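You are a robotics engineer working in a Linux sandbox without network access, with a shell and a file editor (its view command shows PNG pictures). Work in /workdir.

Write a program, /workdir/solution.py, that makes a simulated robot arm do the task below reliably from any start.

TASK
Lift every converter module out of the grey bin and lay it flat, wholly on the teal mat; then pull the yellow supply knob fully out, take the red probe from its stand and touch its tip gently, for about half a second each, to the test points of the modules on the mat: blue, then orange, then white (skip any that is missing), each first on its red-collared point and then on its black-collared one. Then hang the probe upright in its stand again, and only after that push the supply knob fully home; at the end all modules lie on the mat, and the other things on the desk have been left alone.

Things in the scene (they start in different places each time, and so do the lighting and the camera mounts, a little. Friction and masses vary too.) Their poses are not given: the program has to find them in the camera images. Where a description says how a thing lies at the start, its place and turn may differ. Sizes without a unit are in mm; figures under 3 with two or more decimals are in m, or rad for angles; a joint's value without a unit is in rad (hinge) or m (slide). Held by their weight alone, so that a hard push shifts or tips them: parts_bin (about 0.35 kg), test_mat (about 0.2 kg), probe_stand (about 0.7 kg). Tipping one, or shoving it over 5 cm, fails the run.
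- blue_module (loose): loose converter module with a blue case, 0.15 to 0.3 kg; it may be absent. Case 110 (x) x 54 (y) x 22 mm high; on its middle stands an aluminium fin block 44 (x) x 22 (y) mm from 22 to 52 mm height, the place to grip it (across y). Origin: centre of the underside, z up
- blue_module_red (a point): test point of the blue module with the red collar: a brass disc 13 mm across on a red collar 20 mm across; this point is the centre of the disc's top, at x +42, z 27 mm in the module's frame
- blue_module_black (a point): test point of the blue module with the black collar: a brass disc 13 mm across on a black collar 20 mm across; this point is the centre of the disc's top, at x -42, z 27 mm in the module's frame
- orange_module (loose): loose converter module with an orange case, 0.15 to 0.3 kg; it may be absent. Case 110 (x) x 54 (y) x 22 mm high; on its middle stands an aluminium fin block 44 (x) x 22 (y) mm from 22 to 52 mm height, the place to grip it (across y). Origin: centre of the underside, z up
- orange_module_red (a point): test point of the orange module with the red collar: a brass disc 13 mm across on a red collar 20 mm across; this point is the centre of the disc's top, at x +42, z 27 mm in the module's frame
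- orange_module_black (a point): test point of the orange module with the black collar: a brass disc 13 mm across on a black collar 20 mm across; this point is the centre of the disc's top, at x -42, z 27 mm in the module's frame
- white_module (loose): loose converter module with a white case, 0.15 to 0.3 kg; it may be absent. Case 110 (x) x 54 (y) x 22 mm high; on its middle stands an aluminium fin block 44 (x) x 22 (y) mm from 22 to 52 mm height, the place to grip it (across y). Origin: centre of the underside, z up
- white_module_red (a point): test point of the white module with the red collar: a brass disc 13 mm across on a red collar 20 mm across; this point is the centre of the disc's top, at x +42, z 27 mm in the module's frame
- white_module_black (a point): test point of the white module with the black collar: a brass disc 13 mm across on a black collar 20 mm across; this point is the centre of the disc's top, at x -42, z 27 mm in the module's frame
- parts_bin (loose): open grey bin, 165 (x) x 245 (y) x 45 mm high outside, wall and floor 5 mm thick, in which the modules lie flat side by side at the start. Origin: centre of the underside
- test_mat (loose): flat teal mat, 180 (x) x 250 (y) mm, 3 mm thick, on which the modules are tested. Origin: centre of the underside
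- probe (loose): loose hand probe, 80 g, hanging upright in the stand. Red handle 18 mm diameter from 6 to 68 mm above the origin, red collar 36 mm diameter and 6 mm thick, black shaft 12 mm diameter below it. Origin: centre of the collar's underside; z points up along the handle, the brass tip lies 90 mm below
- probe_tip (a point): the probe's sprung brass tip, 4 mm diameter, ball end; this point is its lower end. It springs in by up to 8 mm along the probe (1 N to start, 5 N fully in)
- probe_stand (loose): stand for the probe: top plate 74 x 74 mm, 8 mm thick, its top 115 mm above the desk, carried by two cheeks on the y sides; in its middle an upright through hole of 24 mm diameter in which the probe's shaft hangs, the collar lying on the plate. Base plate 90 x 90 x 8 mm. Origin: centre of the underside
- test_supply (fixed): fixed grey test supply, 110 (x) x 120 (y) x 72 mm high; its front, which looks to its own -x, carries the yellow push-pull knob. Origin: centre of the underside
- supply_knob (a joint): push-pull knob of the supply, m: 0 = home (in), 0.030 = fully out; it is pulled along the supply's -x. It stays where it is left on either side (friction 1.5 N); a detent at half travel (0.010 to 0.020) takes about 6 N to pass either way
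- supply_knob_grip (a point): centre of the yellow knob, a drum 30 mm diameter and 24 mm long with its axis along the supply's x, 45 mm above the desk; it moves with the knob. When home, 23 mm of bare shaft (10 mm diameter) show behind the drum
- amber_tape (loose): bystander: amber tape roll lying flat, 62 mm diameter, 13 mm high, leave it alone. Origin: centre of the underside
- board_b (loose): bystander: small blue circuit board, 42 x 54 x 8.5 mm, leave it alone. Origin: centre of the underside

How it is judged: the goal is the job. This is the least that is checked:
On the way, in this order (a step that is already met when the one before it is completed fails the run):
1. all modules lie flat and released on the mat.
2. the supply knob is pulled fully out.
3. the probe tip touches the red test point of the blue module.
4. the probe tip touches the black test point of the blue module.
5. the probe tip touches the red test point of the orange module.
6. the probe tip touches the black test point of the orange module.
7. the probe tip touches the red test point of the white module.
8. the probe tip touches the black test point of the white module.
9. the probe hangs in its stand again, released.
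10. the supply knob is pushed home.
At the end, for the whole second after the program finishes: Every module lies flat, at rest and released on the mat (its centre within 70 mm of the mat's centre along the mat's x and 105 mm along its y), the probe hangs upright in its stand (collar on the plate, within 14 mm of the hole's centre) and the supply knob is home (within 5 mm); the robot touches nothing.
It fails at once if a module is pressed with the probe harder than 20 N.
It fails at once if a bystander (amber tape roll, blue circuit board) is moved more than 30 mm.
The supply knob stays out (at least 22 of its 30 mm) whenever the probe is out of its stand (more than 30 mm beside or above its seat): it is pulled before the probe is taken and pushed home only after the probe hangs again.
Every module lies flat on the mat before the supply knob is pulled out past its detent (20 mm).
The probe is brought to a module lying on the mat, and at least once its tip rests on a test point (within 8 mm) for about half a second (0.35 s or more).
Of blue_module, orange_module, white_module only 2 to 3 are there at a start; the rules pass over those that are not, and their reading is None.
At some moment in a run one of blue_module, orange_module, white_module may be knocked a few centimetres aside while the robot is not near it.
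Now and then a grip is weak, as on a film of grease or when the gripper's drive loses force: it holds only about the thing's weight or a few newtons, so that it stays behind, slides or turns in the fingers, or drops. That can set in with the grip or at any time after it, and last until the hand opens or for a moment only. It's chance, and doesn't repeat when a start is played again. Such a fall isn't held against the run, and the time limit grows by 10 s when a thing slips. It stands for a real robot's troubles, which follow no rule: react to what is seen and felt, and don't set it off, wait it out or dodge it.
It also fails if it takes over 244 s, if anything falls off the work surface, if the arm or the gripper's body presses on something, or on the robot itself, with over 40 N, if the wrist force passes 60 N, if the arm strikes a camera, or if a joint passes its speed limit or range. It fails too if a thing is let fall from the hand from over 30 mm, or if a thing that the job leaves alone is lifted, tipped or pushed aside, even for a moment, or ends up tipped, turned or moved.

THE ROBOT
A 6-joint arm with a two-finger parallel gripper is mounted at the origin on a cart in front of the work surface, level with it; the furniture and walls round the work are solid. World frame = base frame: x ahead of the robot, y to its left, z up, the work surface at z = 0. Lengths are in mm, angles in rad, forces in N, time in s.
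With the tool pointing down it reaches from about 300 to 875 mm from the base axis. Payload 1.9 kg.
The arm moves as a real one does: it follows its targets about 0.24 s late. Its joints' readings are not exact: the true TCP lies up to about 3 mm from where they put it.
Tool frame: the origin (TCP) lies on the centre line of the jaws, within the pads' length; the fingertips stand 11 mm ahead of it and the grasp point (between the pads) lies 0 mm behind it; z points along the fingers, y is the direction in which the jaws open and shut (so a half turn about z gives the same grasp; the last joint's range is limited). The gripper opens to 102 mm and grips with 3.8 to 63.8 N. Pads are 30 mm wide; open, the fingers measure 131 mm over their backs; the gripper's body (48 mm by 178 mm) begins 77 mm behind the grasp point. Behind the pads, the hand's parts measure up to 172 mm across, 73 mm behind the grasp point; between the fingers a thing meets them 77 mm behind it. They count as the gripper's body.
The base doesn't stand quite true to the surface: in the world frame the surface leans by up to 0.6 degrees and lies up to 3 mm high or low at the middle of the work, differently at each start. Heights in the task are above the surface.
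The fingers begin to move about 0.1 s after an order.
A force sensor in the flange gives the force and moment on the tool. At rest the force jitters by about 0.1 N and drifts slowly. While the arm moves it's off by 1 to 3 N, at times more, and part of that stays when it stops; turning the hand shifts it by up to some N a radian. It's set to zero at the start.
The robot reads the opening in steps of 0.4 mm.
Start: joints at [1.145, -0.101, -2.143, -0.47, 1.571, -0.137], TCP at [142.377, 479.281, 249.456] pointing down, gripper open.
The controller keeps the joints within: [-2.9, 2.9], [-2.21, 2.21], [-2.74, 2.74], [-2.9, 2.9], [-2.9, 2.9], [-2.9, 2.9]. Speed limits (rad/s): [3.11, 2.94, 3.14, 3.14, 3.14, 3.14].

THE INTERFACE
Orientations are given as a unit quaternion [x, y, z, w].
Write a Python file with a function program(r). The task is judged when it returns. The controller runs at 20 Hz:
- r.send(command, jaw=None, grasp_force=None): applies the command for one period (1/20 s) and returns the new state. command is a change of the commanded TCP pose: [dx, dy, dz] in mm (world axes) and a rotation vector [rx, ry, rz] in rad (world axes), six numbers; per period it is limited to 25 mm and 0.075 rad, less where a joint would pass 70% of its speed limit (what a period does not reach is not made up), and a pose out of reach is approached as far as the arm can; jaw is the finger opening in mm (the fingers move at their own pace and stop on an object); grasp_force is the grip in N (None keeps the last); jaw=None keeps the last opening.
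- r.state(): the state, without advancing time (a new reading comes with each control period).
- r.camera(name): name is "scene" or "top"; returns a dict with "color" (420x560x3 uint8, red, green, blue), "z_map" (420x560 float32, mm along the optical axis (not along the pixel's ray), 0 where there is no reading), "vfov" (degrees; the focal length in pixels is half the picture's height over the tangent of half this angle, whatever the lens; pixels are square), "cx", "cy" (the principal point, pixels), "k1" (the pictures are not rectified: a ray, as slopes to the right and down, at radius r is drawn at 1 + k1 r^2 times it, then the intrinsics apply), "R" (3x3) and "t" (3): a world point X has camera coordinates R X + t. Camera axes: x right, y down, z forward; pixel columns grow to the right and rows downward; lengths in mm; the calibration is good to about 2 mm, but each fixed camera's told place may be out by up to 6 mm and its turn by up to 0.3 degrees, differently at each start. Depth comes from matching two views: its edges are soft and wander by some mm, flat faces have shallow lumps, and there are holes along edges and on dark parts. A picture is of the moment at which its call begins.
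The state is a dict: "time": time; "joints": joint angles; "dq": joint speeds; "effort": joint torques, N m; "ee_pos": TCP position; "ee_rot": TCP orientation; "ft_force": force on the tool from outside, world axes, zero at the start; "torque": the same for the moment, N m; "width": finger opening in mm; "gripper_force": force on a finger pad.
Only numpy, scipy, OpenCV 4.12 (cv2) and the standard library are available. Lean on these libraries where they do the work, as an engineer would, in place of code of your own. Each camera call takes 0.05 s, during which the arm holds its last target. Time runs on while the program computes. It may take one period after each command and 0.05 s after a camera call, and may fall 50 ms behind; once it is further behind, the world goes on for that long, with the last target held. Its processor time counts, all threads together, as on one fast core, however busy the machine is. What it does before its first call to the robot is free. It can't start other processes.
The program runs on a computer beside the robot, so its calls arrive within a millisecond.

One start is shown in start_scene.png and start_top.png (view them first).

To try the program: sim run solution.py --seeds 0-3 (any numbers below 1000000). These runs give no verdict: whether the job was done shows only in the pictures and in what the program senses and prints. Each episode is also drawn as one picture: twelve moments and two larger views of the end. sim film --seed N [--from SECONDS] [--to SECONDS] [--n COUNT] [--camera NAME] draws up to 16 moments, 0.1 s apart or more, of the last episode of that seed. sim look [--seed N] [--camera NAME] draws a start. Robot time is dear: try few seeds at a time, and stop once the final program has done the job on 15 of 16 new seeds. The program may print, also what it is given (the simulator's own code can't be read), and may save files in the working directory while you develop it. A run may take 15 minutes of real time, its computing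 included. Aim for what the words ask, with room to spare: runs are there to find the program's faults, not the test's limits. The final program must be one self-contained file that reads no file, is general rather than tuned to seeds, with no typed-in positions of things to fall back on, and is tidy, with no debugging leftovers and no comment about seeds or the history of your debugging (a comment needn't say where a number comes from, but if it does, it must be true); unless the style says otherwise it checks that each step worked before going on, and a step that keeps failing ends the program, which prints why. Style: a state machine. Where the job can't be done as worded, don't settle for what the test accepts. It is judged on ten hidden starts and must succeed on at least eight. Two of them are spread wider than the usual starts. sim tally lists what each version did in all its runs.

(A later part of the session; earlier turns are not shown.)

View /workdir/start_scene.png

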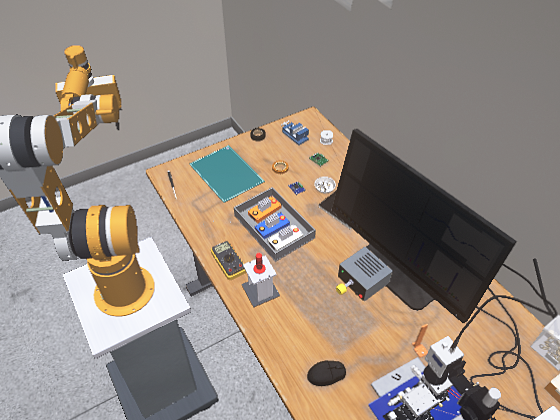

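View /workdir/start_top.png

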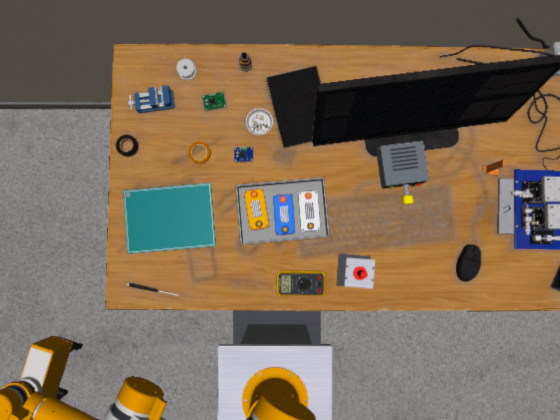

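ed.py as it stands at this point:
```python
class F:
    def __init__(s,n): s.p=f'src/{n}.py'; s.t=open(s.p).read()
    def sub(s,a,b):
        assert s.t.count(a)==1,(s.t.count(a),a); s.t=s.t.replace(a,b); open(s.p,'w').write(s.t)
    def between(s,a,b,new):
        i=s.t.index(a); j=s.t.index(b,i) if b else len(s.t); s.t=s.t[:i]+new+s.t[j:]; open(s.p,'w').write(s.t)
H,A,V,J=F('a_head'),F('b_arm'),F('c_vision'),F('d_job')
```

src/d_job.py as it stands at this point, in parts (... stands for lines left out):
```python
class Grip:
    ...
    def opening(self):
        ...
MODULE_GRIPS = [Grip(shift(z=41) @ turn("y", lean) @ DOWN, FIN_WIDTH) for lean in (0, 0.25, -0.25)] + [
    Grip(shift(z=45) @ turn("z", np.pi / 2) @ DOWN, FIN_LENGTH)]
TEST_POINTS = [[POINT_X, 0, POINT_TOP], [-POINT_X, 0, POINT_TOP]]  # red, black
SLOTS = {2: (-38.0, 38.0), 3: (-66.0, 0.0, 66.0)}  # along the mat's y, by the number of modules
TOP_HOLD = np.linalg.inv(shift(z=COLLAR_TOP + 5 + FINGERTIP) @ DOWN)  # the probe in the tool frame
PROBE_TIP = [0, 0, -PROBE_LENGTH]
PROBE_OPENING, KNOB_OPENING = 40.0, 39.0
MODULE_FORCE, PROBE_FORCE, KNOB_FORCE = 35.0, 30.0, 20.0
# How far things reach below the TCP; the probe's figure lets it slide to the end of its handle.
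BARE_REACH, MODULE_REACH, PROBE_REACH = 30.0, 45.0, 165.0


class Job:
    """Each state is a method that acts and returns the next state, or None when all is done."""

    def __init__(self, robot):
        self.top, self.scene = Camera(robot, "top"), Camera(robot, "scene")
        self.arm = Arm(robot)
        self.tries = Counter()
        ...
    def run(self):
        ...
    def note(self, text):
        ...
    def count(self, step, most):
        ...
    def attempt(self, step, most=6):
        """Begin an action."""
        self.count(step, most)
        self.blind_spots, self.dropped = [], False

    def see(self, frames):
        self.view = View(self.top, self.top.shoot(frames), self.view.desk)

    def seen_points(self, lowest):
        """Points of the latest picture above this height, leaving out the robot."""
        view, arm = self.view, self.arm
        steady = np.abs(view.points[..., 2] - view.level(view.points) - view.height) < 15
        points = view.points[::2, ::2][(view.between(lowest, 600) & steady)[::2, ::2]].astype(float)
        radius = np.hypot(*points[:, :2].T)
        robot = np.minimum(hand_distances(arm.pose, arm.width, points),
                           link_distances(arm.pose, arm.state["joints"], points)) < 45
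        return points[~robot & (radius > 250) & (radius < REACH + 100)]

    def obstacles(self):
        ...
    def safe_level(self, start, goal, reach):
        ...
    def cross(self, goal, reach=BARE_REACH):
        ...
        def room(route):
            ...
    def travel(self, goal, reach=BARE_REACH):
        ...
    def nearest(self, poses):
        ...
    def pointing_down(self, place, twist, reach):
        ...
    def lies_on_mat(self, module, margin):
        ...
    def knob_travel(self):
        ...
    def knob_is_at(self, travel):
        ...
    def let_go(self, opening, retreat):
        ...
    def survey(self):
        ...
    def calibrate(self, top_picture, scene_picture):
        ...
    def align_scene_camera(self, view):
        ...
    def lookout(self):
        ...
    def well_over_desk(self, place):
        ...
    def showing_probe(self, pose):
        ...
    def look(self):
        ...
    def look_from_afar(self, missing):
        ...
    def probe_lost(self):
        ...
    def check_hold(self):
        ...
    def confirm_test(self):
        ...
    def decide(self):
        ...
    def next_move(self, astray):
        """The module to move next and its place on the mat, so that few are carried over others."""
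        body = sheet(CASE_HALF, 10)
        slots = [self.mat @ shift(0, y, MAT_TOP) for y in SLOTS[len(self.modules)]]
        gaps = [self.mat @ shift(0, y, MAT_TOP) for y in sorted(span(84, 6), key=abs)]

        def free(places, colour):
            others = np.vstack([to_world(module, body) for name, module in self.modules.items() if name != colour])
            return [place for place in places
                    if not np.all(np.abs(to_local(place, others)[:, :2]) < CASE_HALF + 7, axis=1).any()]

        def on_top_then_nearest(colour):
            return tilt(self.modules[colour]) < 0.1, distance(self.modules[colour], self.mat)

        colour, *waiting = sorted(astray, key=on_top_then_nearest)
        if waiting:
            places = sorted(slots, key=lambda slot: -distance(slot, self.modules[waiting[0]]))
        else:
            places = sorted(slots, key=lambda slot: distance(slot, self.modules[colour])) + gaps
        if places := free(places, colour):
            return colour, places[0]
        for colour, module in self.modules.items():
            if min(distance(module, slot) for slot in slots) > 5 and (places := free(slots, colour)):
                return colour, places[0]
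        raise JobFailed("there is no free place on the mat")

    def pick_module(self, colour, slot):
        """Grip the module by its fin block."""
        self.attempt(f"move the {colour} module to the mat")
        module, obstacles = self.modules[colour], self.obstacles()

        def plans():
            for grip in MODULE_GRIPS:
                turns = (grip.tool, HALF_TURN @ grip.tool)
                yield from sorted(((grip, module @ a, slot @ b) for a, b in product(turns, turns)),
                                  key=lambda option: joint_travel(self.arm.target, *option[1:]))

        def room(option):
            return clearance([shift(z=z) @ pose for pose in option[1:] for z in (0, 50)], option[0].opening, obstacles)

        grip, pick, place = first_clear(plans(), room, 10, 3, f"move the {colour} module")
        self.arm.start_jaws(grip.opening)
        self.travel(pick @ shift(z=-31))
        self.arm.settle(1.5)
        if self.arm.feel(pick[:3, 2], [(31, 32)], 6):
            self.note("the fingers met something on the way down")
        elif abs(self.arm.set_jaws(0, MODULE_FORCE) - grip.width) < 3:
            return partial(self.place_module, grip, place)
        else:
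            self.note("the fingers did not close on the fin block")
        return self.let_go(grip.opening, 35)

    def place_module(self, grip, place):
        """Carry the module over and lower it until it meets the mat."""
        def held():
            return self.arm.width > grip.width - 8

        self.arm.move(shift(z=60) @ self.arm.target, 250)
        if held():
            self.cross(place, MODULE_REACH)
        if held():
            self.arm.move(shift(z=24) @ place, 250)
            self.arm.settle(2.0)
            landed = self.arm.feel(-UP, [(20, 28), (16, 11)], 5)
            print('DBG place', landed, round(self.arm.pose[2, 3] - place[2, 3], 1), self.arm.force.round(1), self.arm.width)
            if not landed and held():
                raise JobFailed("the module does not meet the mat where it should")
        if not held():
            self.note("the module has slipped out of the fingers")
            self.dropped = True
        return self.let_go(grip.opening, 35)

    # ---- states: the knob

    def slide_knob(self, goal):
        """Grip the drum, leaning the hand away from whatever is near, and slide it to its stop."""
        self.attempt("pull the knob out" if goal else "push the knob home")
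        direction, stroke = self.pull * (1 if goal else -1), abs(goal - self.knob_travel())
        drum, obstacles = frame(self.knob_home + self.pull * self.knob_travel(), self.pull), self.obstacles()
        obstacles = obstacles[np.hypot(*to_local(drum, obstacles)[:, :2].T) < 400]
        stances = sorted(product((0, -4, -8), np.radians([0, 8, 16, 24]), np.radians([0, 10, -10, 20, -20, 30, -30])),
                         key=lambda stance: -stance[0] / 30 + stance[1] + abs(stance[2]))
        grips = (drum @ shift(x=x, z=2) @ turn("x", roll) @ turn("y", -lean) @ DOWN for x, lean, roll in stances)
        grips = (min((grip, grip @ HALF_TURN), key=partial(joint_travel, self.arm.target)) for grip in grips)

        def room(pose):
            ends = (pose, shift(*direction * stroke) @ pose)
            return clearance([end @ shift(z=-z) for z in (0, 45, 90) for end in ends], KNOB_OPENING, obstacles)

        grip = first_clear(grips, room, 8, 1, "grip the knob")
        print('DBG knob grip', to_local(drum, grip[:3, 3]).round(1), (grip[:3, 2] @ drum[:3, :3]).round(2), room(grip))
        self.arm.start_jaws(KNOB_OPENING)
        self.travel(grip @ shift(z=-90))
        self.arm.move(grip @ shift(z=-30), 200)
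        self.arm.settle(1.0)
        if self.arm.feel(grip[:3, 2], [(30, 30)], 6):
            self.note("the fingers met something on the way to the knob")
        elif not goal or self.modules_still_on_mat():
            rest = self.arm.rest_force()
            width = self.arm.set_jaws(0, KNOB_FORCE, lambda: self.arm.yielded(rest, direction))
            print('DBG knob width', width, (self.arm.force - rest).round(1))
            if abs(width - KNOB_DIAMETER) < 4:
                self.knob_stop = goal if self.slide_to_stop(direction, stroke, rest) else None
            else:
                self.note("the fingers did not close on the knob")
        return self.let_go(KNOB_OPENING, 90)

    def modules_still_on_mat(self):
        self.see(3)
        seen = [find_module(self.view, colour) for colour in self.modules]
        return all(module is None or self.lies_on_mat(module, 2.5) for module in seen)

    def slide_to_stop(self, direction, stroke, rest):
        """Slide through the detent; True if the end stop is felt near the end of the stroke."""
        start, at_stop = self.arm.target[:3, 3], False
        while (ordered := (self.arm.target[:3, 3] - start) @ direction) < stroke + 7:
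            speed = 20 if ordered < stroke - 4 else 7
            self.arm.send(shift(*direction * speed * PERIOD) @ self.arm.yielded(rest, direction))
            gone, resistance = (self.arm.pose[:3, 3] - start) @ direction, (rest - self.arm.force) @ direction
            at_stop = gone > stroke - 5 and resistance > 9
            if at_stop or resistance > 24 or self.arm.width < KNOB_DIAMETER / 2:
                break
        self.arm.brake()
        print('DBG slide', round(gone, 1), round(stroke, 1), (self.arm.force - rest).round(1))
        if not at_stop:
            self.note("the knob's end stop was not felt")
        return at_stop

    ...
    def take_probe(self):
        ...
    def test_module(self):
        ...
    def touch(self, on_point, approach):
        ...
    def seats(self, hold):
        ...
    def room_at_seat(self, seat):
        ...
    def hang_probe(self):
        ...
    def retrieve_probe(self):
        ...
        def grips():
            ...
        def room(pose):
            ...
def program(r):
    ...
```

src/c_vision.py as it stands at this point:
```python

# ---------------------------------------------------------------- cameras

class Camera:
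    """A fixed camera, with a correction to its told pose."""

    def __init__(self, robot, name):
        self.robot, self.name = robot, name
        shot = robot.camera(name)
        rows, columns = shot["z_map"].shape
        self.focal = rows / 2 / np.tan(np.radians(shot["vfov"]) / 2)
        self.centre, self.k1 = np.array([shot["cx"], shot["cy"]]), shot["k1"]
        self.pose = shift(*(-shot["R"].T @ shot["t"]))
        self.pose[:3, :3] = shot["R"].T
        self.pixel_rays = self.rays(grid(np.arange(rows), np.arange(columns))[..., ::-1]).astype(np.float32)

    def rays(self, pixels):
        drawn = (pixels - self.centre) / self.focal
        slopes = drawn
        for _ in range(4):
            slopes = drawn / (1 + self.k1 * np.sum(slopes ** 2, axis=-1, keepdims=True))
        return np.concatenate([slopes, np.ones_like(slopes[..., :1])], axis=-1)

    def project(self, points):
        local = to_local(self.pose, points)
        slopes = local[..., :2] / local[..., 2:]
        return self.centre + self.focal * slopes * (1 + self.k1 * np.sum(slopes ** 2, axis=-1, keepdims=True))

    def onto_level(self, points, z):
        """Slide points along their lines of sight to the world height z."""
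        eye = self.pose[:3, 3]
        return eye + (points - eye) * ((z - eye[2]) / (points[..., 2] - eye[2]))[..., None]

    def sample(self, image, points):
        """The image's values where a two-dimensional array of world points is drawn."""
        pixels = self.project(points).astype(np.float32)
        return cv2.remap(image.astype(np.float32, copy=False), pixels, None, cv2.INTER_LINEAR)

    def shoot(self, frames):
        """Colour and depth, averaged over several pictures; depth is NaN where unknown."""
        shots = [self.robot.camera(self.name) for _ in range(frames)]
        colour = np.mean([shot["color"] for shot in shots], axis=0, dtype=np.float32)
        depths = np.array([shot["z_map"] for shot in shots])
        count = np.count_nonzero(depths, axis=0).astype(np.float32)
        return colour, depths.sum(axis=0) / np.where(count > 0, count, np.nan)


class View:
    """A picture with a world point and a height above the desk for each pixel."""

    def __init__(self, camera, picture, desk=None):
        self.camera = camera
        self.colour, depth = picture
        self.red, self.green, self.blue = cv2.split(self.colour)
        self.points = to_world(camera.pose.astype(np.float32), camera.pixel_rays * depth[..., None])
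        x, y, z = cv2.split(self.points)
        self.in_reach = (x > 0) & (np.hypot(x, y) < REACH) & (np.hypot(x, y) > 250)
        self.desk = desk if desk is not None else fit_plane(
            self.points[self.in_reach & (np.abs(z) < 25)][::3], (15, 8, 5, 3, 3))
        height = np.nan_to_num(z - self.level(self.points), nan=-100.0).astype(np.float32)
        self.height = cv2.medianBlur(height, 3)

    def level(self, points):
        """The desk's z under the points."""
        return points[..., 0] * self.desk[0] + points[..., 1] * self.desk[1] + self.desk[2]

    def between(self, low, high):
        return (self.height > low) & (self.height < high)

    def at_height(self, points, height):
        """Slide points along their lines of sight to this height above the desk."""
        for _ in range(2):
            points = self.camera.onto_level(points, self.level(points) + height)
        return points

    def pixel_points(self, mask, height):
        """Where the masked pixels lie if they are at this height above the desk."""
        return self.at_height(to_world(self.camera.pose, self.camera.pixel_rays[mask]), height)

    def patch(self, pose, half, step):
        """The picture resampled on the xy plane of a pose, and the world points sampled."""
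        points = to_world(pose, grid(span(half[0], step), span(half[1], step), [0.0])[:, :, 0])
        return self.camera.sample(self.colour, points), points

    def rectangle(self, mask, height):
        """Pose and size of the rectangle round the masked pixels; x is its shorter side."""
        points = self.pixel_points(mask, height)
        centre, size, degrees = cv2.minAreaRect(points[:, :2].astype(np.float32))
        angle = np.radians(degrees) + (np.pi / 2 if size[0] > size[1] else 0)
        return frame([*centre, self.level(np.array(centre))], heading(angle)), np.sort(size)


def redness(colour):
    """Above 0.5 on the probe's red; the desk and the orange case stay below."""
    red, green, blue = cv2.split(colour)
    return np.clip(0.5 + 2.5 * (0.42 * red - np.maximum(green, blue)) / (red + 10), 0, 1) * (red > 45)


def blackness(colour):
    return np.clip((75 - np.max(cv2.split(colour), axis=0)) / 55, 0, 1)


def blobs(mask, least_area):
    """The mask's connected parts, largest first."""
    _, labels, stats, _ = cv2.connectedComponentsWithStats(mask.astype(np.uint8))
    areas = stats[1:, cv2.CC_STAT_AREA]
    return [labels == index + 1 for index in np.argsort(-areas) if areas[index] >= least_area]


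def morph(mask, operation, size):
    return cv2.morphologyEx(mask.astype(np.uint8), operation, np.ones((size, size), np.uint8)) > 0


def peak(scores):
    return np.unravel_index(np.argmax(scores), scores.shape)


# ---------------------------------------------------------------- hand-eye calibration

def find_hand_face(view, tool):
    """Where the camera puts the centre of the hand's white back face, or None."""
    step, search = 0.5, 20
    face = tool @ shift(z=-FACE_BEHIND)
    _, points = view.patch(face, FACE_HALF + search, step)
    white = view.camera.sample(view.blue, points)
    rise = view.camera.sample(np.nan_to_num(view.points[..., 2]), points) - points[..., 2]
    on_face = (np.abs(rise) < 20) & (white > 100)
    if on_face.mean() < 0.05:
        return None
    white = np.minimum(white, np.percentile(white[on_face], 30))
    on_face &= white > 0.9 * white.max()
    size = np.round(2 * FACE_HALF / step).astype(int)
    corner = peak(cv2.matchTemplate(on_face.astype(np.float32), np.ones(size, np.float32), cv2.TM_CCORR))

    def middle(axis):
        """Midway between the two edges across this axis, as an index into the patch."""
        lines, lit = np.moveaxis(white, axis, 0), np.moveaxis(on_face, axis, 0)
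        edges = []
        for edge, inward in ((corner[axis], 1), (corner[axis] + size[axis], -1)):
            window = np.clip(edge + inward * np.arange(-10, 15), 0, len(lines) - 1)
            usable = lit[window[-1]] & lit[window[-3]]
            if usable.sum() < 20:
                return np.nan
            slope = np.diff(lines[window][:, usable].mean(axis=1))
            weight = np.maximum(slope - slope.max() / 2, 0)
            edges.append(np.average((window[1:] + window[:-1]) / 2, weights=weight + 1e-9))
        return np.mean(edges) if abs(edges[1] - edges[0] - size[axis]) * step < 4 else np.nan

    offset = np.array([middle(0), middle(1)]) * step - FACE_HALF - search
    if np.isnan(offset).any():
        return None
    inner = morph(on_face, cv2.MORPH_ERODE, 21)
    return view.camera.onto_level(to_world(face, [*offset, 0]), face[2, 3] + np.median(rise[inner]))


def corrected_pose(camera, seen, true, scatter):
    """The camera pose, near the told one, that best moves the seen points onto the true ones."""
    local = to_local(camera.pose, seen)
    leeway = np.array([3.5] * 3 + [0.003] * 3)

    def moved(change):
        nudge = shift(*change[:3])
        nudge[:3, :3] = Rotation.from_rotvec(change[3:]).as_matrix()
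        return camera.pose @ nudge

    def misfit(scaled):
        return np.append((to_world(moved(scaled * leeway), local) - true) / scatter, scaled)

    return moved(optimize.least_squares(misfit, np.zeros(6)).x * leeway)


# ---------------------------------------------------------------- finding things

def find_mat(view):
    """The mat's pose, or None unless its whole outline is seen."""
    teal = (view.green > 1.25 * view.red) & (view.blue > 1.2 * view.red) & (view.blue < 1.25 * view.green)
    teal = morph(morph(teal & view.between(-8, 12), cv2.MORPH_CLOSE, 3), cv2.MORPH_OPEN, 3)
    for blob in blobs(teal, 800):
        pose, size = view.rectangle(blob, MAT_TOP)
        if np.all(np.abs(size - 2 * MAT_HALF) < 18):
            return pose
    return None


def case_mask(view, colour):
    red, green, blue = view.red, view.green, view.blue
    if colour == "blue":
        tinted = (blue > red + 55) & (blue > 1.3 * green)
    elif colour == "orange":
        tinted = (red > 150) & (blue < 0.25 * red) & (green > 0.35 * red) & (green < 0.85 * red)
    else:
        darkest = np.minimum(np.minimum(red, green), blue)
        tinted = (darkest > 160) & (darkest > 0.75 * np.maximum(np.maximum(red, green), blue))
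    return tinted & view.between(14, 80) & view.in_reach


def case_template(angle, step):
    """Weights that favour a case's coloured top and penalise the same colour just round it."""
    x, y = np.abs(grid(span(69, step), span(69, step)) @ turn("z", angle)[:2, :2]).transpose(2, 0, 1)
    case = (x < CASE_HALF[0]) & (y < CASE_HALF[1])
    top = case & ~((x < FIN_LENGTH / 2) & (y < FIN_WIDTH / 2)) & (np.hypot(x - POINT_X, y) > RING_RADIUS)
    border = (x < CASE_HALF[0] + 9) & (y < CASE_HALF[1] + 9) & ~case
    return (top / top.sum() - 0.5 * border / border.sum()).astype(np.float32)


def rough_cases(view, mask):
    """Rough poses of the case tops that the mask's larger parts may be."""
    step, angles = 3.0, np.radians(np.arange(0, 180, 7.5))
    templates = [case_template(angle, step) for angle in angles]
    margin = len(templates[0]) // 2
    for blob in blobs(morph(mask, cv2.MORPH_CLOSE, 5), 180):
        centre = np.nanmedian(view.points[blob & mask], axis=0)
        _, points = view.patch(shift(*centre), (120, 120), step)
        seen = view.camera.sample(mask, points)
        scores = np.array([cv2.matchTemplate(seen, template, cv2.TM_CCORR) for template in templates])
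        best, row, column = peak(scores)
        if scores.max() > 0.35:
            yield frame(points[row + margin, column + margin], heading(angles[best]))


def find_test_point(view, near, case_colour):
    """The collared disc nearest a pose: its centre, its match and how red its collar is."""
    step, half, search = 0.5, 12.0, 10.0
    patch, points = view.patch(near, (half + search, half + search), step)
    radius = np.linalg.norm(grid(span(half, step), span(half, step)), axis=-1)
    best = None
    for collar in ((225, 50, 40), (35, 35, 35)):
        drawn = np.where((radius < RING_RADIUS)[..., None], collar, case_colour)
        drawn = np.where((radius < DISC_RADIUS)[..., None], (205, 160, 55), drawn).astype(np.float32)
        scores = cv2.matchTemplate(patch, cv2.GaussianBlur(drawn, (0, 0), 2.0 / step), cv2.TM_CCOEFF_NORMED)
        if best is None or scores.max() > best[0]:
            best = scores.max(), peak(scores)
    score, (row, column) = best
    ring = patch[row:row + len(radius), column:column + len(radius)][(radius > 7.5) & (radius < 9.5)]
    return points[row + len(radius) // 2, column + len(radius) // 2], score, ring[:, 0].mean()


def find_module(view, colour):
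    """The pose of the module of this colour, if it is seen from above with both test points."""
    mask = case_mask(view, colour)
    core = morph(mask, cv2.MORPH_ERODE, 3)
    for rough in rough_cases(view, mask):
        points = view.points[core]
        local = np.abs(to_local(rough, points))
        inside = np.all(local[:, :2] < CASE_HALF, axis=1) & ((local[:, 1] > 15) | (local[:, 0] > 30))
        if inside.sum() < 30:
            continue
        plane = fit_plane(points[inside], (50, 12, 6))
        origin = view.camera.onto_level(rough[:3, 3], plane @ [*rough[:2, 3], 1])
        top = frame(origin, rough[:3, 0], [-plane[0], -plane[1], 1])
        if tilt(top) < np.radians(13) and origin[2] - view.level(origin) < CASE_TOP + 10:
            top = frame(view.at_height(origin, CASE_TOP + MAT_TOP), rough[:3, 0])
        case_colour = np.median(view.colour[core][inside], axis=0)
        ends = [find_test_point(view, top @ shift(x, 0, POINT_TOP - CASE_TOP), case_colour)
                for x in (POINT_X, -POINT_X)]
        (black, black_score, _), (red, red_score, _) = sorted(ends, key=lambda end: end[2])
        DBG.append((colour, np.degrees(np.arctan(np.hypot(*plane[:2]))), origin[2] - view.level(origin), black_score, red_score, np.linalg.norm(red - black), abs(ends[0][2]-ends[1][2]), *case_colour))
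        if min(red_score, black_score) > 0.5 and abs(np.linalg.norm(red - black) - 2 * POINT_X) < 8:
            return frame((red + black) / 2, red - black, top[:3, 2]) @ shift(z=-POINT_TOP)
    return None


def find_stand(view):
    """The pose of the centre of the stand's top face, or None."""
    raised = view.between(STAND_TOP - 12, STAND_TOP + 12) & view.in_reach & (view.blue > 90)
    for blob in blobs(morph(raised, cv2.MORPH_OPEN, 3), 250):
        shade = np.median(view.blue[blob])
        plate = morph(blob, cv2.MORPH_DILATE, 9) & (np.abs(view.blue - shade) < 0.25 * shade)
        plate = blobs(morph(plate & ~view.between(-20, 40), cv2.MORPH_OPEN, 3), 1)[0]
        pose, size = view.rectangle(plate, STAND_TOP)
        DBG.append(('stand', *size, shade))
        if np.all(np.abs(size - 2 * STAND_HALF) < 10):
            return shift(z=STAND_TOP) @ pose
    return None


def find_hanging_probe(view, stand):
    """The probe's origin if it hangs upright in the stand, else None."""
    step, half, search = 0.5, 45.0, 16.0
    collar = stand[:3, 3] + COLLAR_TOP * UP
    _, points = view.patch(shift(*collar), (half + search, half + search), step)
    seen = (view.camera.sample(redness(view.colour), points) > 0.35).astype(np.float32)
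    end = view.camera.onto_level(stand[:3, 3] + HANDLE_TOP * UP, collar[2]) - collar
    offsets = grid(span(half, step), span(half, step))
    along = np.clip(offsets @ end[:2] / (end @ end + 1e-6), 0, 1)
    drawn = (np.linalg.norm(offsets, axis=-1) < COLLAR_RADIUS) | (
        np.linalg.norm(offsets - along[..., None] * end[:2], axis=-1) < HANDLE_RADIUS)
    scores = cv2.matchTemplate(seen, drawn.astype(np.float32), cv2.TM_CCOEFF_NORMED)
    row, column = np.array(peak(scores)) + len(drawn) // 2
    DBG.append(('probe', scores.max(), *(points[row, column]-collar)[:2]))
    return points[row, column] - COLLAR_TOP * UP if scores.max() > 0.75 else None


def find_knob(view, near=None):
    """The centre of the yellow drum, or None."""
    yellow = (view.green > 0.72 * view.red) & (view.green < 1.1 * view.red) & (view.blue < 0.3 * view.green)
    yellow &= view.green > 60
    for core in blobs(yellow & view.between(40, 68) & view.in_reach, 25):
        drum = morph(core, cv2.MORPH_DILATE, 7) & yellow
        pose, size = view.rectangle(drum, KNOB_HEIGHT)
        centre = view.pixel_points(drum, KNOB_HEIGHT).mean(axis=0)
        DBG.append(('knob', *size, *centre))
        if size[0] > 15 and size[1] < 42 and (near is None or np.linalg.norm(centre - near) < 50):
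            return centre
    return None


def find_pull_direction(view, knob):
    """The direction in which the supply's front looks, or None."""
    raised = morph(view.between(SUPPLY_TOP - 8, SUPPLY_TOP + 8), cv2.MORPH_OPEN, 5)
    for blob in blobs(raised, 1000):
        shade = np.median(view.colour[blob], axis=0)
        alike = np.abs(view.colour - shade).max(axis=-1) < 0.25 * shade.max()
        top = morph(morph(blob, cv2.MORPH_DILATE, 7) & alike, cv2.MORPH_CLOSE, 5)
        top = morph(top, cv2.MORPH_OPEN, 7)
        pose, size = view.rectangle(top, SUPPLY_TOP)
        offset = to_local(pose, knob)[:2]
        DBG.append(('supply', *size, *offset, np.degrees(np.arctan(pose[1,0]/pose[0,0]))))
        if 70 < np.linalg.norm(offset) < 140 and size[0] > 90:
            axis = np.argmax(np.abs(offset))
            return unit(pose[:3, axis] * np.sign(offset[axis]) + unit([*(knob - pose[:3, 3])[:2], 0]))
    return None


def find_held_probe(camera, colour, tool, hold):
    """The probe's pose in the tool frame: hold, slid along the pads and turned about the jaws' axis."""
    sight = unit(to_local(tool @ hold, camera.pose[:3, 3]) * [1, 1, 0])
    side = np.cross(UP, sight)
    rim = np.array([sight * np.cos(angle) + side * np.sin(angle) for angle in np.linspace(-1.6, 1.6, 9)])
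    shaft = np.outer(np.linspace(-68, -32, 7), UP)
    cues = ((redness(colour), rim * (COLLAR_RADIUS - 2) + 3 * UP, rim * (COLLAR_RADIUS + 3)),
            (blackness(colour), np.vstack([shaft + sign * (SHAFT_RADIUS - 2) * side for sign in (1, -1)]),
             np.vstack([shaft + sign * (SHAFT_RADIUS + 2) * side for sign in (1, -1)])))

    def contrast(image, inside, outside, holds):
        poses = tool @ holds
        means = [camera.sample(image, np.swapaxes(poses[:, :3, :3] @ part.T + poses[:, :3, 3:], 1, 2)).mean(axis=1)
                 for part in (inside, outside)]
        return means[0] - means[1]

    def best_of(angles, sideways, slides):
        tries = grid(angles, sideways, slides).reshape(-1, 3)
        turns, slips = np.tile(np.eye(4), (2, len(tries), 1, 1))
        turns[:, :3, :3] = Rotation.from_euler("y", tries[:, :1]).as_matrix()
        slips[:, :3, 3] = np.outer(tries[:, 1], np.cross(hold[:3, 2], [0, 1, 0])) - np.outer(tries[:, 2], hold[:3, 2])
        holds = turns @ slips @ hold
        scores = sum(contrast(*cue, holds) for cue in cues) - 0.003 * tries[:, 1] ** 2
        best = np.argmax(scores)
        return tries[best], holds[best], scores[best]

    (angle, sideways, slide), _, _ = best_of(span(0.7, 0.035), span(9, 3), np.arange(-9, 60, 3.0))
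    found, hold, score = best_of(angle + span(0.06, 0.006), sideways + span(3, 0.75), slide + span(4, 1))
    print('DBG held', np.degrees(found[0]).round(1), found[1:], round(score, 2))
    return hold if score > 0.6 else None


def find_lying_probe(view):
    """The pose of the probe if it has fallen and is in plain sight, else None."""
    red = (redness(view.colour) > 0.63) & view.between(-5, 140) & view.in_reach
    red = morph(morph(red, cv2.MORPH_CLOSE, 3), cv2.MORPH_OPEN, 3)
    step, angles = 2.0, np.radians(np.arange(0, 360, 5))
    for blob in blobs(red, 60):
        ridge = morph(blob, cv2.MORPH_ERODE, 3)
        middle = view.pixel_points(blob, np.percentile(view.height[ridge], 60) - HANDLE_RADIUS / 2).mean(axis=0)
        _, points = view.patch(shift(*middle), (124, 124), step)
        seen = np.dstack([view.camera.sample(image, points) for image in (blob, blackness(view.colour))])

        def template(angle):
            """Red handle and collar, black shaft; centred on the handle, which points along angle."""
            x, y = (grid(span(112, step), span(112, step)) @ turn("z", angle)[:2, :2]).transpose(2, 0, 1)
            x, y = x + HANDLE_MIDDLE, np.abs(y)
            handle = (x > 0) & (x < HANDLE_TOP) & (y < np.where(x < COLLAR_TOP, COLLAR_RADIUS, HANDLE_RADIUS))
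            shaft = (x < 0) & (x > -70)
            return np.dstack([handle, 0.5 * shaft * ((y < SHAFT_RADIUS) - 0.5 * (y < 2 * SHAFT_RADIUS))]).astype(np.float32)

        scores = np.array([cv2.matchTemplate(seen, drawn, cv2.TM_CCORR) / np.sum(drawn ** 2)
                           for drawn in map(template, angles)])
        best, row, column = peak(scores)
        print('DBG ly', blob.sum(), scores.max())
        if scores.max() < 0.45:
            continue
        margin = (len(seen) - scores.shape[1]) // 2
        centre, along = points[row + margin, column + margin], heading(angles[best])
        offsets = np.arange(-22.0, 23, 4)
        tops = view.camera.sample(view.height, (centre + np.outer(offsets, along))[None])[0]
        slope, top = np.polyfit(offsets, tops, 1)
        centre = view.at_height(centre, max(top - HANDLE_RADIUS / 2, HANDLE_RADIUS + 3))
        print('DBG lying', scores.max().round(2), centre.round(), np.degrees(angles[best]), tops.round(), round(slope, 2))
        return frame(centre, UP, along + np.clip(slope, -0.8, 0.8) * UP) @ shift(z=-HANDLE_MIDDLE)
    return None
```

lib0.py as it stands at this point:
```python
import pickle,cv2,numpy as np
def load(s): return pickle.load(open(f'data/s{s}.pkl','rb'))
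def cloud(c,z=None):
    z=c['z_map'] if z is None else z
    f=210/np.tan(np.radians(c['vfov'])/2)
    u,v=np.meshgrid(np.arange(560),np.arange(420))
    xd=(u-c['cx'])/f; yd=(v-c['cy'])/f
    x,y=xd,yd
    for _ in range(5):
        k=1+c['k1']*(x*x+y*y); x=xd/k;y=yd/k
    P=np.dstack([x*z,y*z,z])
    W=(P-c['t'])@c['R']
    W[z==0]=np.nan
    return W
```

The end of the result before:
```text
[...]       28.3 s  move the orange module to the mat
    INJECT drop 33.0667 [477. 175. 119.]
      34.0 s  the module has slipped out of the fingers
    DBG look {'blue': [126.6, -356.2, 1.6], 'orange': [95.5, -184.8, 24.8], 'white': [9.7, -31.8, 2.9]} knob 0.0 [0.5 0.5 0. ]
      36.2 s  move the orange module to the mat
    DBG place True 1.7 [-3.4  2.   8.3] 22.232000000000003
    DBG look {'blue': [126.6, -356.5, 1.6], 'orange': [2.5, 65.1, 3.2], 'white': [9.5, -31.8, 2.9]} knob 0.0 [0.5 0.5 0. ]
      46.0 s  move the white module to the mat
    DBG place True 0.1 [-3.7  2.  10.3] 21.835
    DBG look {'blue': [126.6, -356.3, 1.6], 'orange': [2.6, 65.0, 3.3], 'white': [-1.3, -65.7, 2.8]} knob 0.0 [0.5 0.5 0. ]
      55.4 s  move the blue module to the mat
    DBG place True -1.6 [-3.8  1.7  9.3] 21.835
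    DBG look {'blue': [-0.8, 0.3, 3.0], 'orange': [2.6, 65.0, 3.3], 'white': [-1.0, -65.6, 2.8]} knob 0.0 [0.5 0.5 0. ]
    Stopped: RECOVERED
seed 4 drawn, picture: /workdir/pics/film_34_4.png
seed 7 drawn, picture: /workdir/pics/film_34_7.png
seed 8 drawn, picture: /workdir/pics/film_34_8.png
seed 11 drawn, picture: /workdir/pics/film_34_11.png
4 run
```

```bash
cd /workdir; python3 - <<'E'
exec(open('lib1.py').read())
ims=[]
for s,t in((7,20),(11,35)):
    d=run(s); n,st,c=[x for x in d['shots'] if x[0]=='top' and x[1]['time']>t][0]
    cam=Camera(Fake({n:[c]}),n); cam.pose=d['top']; v=View(cam,cam.shoot(1),d['desk']); DBG.clear(); m=find_module(v,'orange'); print([np.array(x[1:]) for x in DBG])
    h=cv2.applyColorMap(np.clip((v.height+10)*2.5,0,255).astype('u1'),cv2.COLORMAP_TURBO)
    ims.append(np.hstack([cv2.resize(a[150:290,150:360],None,fx=4,fy=4,interpolation=cv2.INTER_CUBIC) for a in (c['color'][...,::-1],h)]))
cv2.imwrite('a.png',np.vstack(ims))
E
```

View /workdir/a.png

```text
[array([ 37.29,  43.48,   0.11,   0.21,  74.5 ,   5.72, 199.  ,  90.  ,   0.  ])]
[array([ 22.37,  45.28,   0.56,   0.72,  83.1 ,  70.45, 208.  ,  89.  ,   0.  ])]
```

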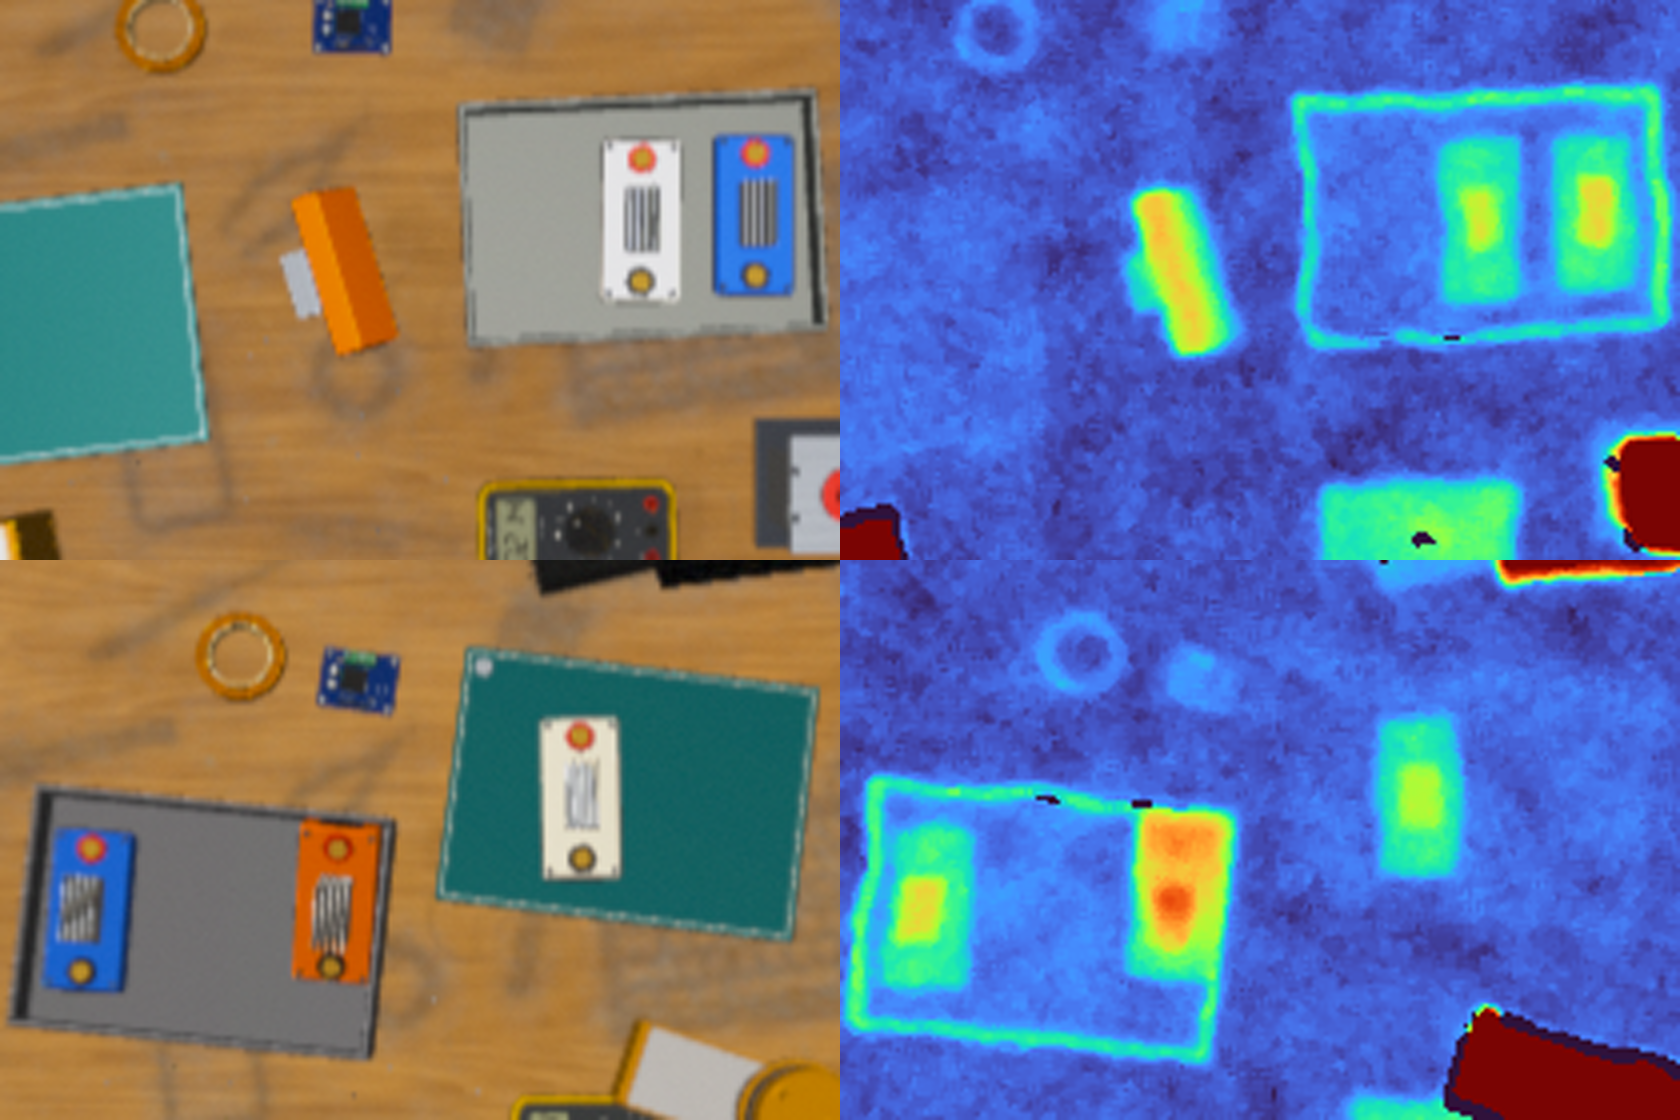

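```bash
cd /workdir; python3 - <<'E'
from ed import *
J.between("        if self.arm.feel(pick[:3, 2], [(31, 32)], 6):","    # ---- states: the knob",'''        if self.arm.feel(pick[:3, 2], [(31, 32)], 6):
            self.note("the fingers met something on the way down")
        elif any(overlaps(slot, other) for other in self.glance(colour)):
            self.note("another module has come to lie in its place on the mat")
        elif abs(self.arm.set_jaws(0, MODULE_FORCE) - grip.width) > 3:
            self.note("the fingers did not close on the fin block")
        else:
            return partial(self.place_module, grip, place, pick)
        return self.let_go(grip.opening, 35)

    def place_module(self, grip, place, back=None):
        """Carry the module over and lower it until it lands; take it back if it lands on something."""
        def held():
            return self.arm.width > grip.width - 8

        self.arm.move(shift(z=60) @ self.arm.target, 250)
        if held():
            self.cross(place, MODULE_REACH)
        if held():
            self.arm.move(shift(z=FIN_TOP + 10) @ place, 250)
            self.arm.settle(2.0)
            landed = self.arm.feel(-UP, [(FIN_TOP + 2, 42), (20, 14)], 5)
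            print('DBG place', landed, round(self.arm.pose[2, 3] - place[2, 3], 1), self.arm.force.round(1), self.arm.width)
            if held() and not landed:
                raise JobFailed("the module does not meet the mat where it should")
            if held() and back is not None and self.arm.pose[2, 3] - place[2, 3] > CASE_TOP - 6:
                self.note("the module has landed too high and goes back")
                return partial(self.place_module, grip, back)
        if not held():
            self.note("the module has slipped out of the fingers")
            self.dropped = True
        return self.let_go(grip.opening, 35)

''')
J.between("    def modules_still_on_mat(self):","    def slide_to_stop","")
J.sub("""        elif not goal or self.modules_still_on_mat():
""","""        elif goal and not all(self.lies_on_mat(module, 2.5) for module in self.glance()):
            self.note("a module is no longer wholly on the mat")
        else:
""")
J.sub("    def seen_points(self",'''    def glance(self, skip=None):
        """The poses of those modules that can be seen without moving the arm away."""
        self.see(3)
        seen = [find_module(self.view, colour) for colour in self.modules if colour != skip]
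        return [module for module in seen if module is not None]

    def seen_points(self''')
J.sub("        body = sheet(CASE_HALF, 10)\n","")
J.between("            others = np.vstack([to_world(module, body)","        def on_top_then",'''            others = [module for name, module in self.modules.items() if name != colour]
            return [place for place in places if not any(overlaps(place, other, 7) for other in others)]

''')
J.sub("class Job:",'''def overlaps(place, module, gap=3.0):
    """Whether a module laid at place would come within gap of this one."""
    body = to_local(place, to_world(module, sheet(CASE_HALF, 10)))
    return np.all(np.abs(body[:, :2]) < CASE_HALF + gap, axis=1).any()


class Job:''')
V.sub("(darkest > 160) & (darkest > 0.75 *","(darkest > 130) & (darkest > 0.62 *")
V.sub("(red > 150) & (blue < 0.25 * red) & (green > 0.35 * red) & (green < 0.85 * red)","(red > 120) & (blue < 0.25 * red) & (green > 0.3 * red) & (green < 0.95 * red)")
V.sub("(blue > red + 55) & (blue > 1.3 * green)","(blue > red + 40) & (blue > 1.25 * green)")
V.sub("(view.green > 0.72 * view.red) & (view.green < 1.1 * view.red)","(view.green > 0.66 * view.red) & (view.green < 1.2 * view.red)")
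E
cat > stress.py <<'E'
exec(open('lib1.py').read())
import glob
rng=np.random.default_rng(0); bad=0
for s in range(16):
    d=pickle.load(open(f'data/s{s}.pkl','rb')); cam=Camera(Fake(d),'top'); col,z=cam.shoot(4)
    def allf(c):
        v=View(cam,(c,z)); o={k:find_module(v,k) for k in COLOURS}; o['mat']=find_mat(v); o['stand']=find_stand(v); o['knob']=find_knob(v)
        o['pull']=None if o['knob'] is None else find_pull_direction(v,o['knob']); o['probe']=None if o['stand'] is None else find_hanging_probe(v,o['stand'])
        if o['pull'] is not None: o['pull']=o['pull']*30
        return {k:None if p is None else (to_world(p,[42,0,0]) if k in COLOURS else p[:3,3] if p.ndim==2 else p) for k,p in o.items()}
    ref=allf(col)
    for g in ([.72]*3,[1.25]*3,[1.1,1,.85],[.88,1,1.12],[.9,1.05,.9],[1.05,.92,1.05],[.85,.78,.68]):
        o=allf(np.clip(col*np.float32(g),0,255))
        for k in o:
            if (o[k] is None)!=(ref[k] is None) or (o[k] is not None and np.linalg.norm(o[k]-ref[k])>1.8): print(s,g,k,None if o[k] is None or ref[k] is None else o[k]-ref[k], ref[k] is None)
print([ (f,round(np.dot(pickle.load(open(f,'rb'))['desk'],[500,0,1]),1)) for f in glob.glob('runs/s*.pkl')])
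E
python3 stress.py
```

```text
1 [0.85, 0.78, 0.68] white None False
3 [0.72, 0.72, 0.72] orange None False
4 [0.72, 0.72, 0.72] orange None False
4 [0.85, 0.78, 0.68] orange None False
6 [0.72, 0.72, 0.72] orange None False
6 [1.1, 1, 0.85] mat [ 0.03 -2.14  0.  ] False
6 [0.85, 0.78, 0.68] orange None False
7 [0.72, 0.72, 0.72] orange None False
8 [0.72, 0.72, 0.72] orange None False
8 [0.85, 0.78, 0.68] orange None False
9 [0.72, 0.72, 0.72] orange None False
9 [1.1, 1, 0.85] mat [ 0.13 -1.9   0.01] False
9 [0.85, 0.78, 0.68] orange None False
9 [0.85, 0.78, 0.68] mat [-0.09 -1.8   0.01] False
11 [0.72, 0.72, 0.72] orange None False
12 [0.72, 0.72, 0.72] orange None False
13 [0.72, 0.72, 0.72] orange None False
14 [1.05, 0.92, 1.05] knob [-0.33 -2.71  0.01] False
15 [1.1, 1, 0.85] mat [0.56 2.55 0.03] False
[('runs/s5.pkl', np.float64(3.8)), ('runs/s15.pkl', np.float64(3.9)), ('runs/s7.pkl', np.float64(5.6)), ('runs/s10.pkl', np.float64(6.4)), ('runs/s9.pkl', np.float64(3.6)), ('runs/s8.pkl', np.float64(4.6)), ('runs/s13.pkl', np.float64(5.2)), ('runs/s3.pkl', np.float64(2.6)), ('runs/s1.pkl', np.float64(4.5)), ('runs/s11.pkl', np.float64(2.0)), ('runs/s0.pkl', np.float64(7.9)), ('runs/s4.pkl', np.float64(6.0)), ('runs/s2.pkl', np.float64(3.6))]
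```

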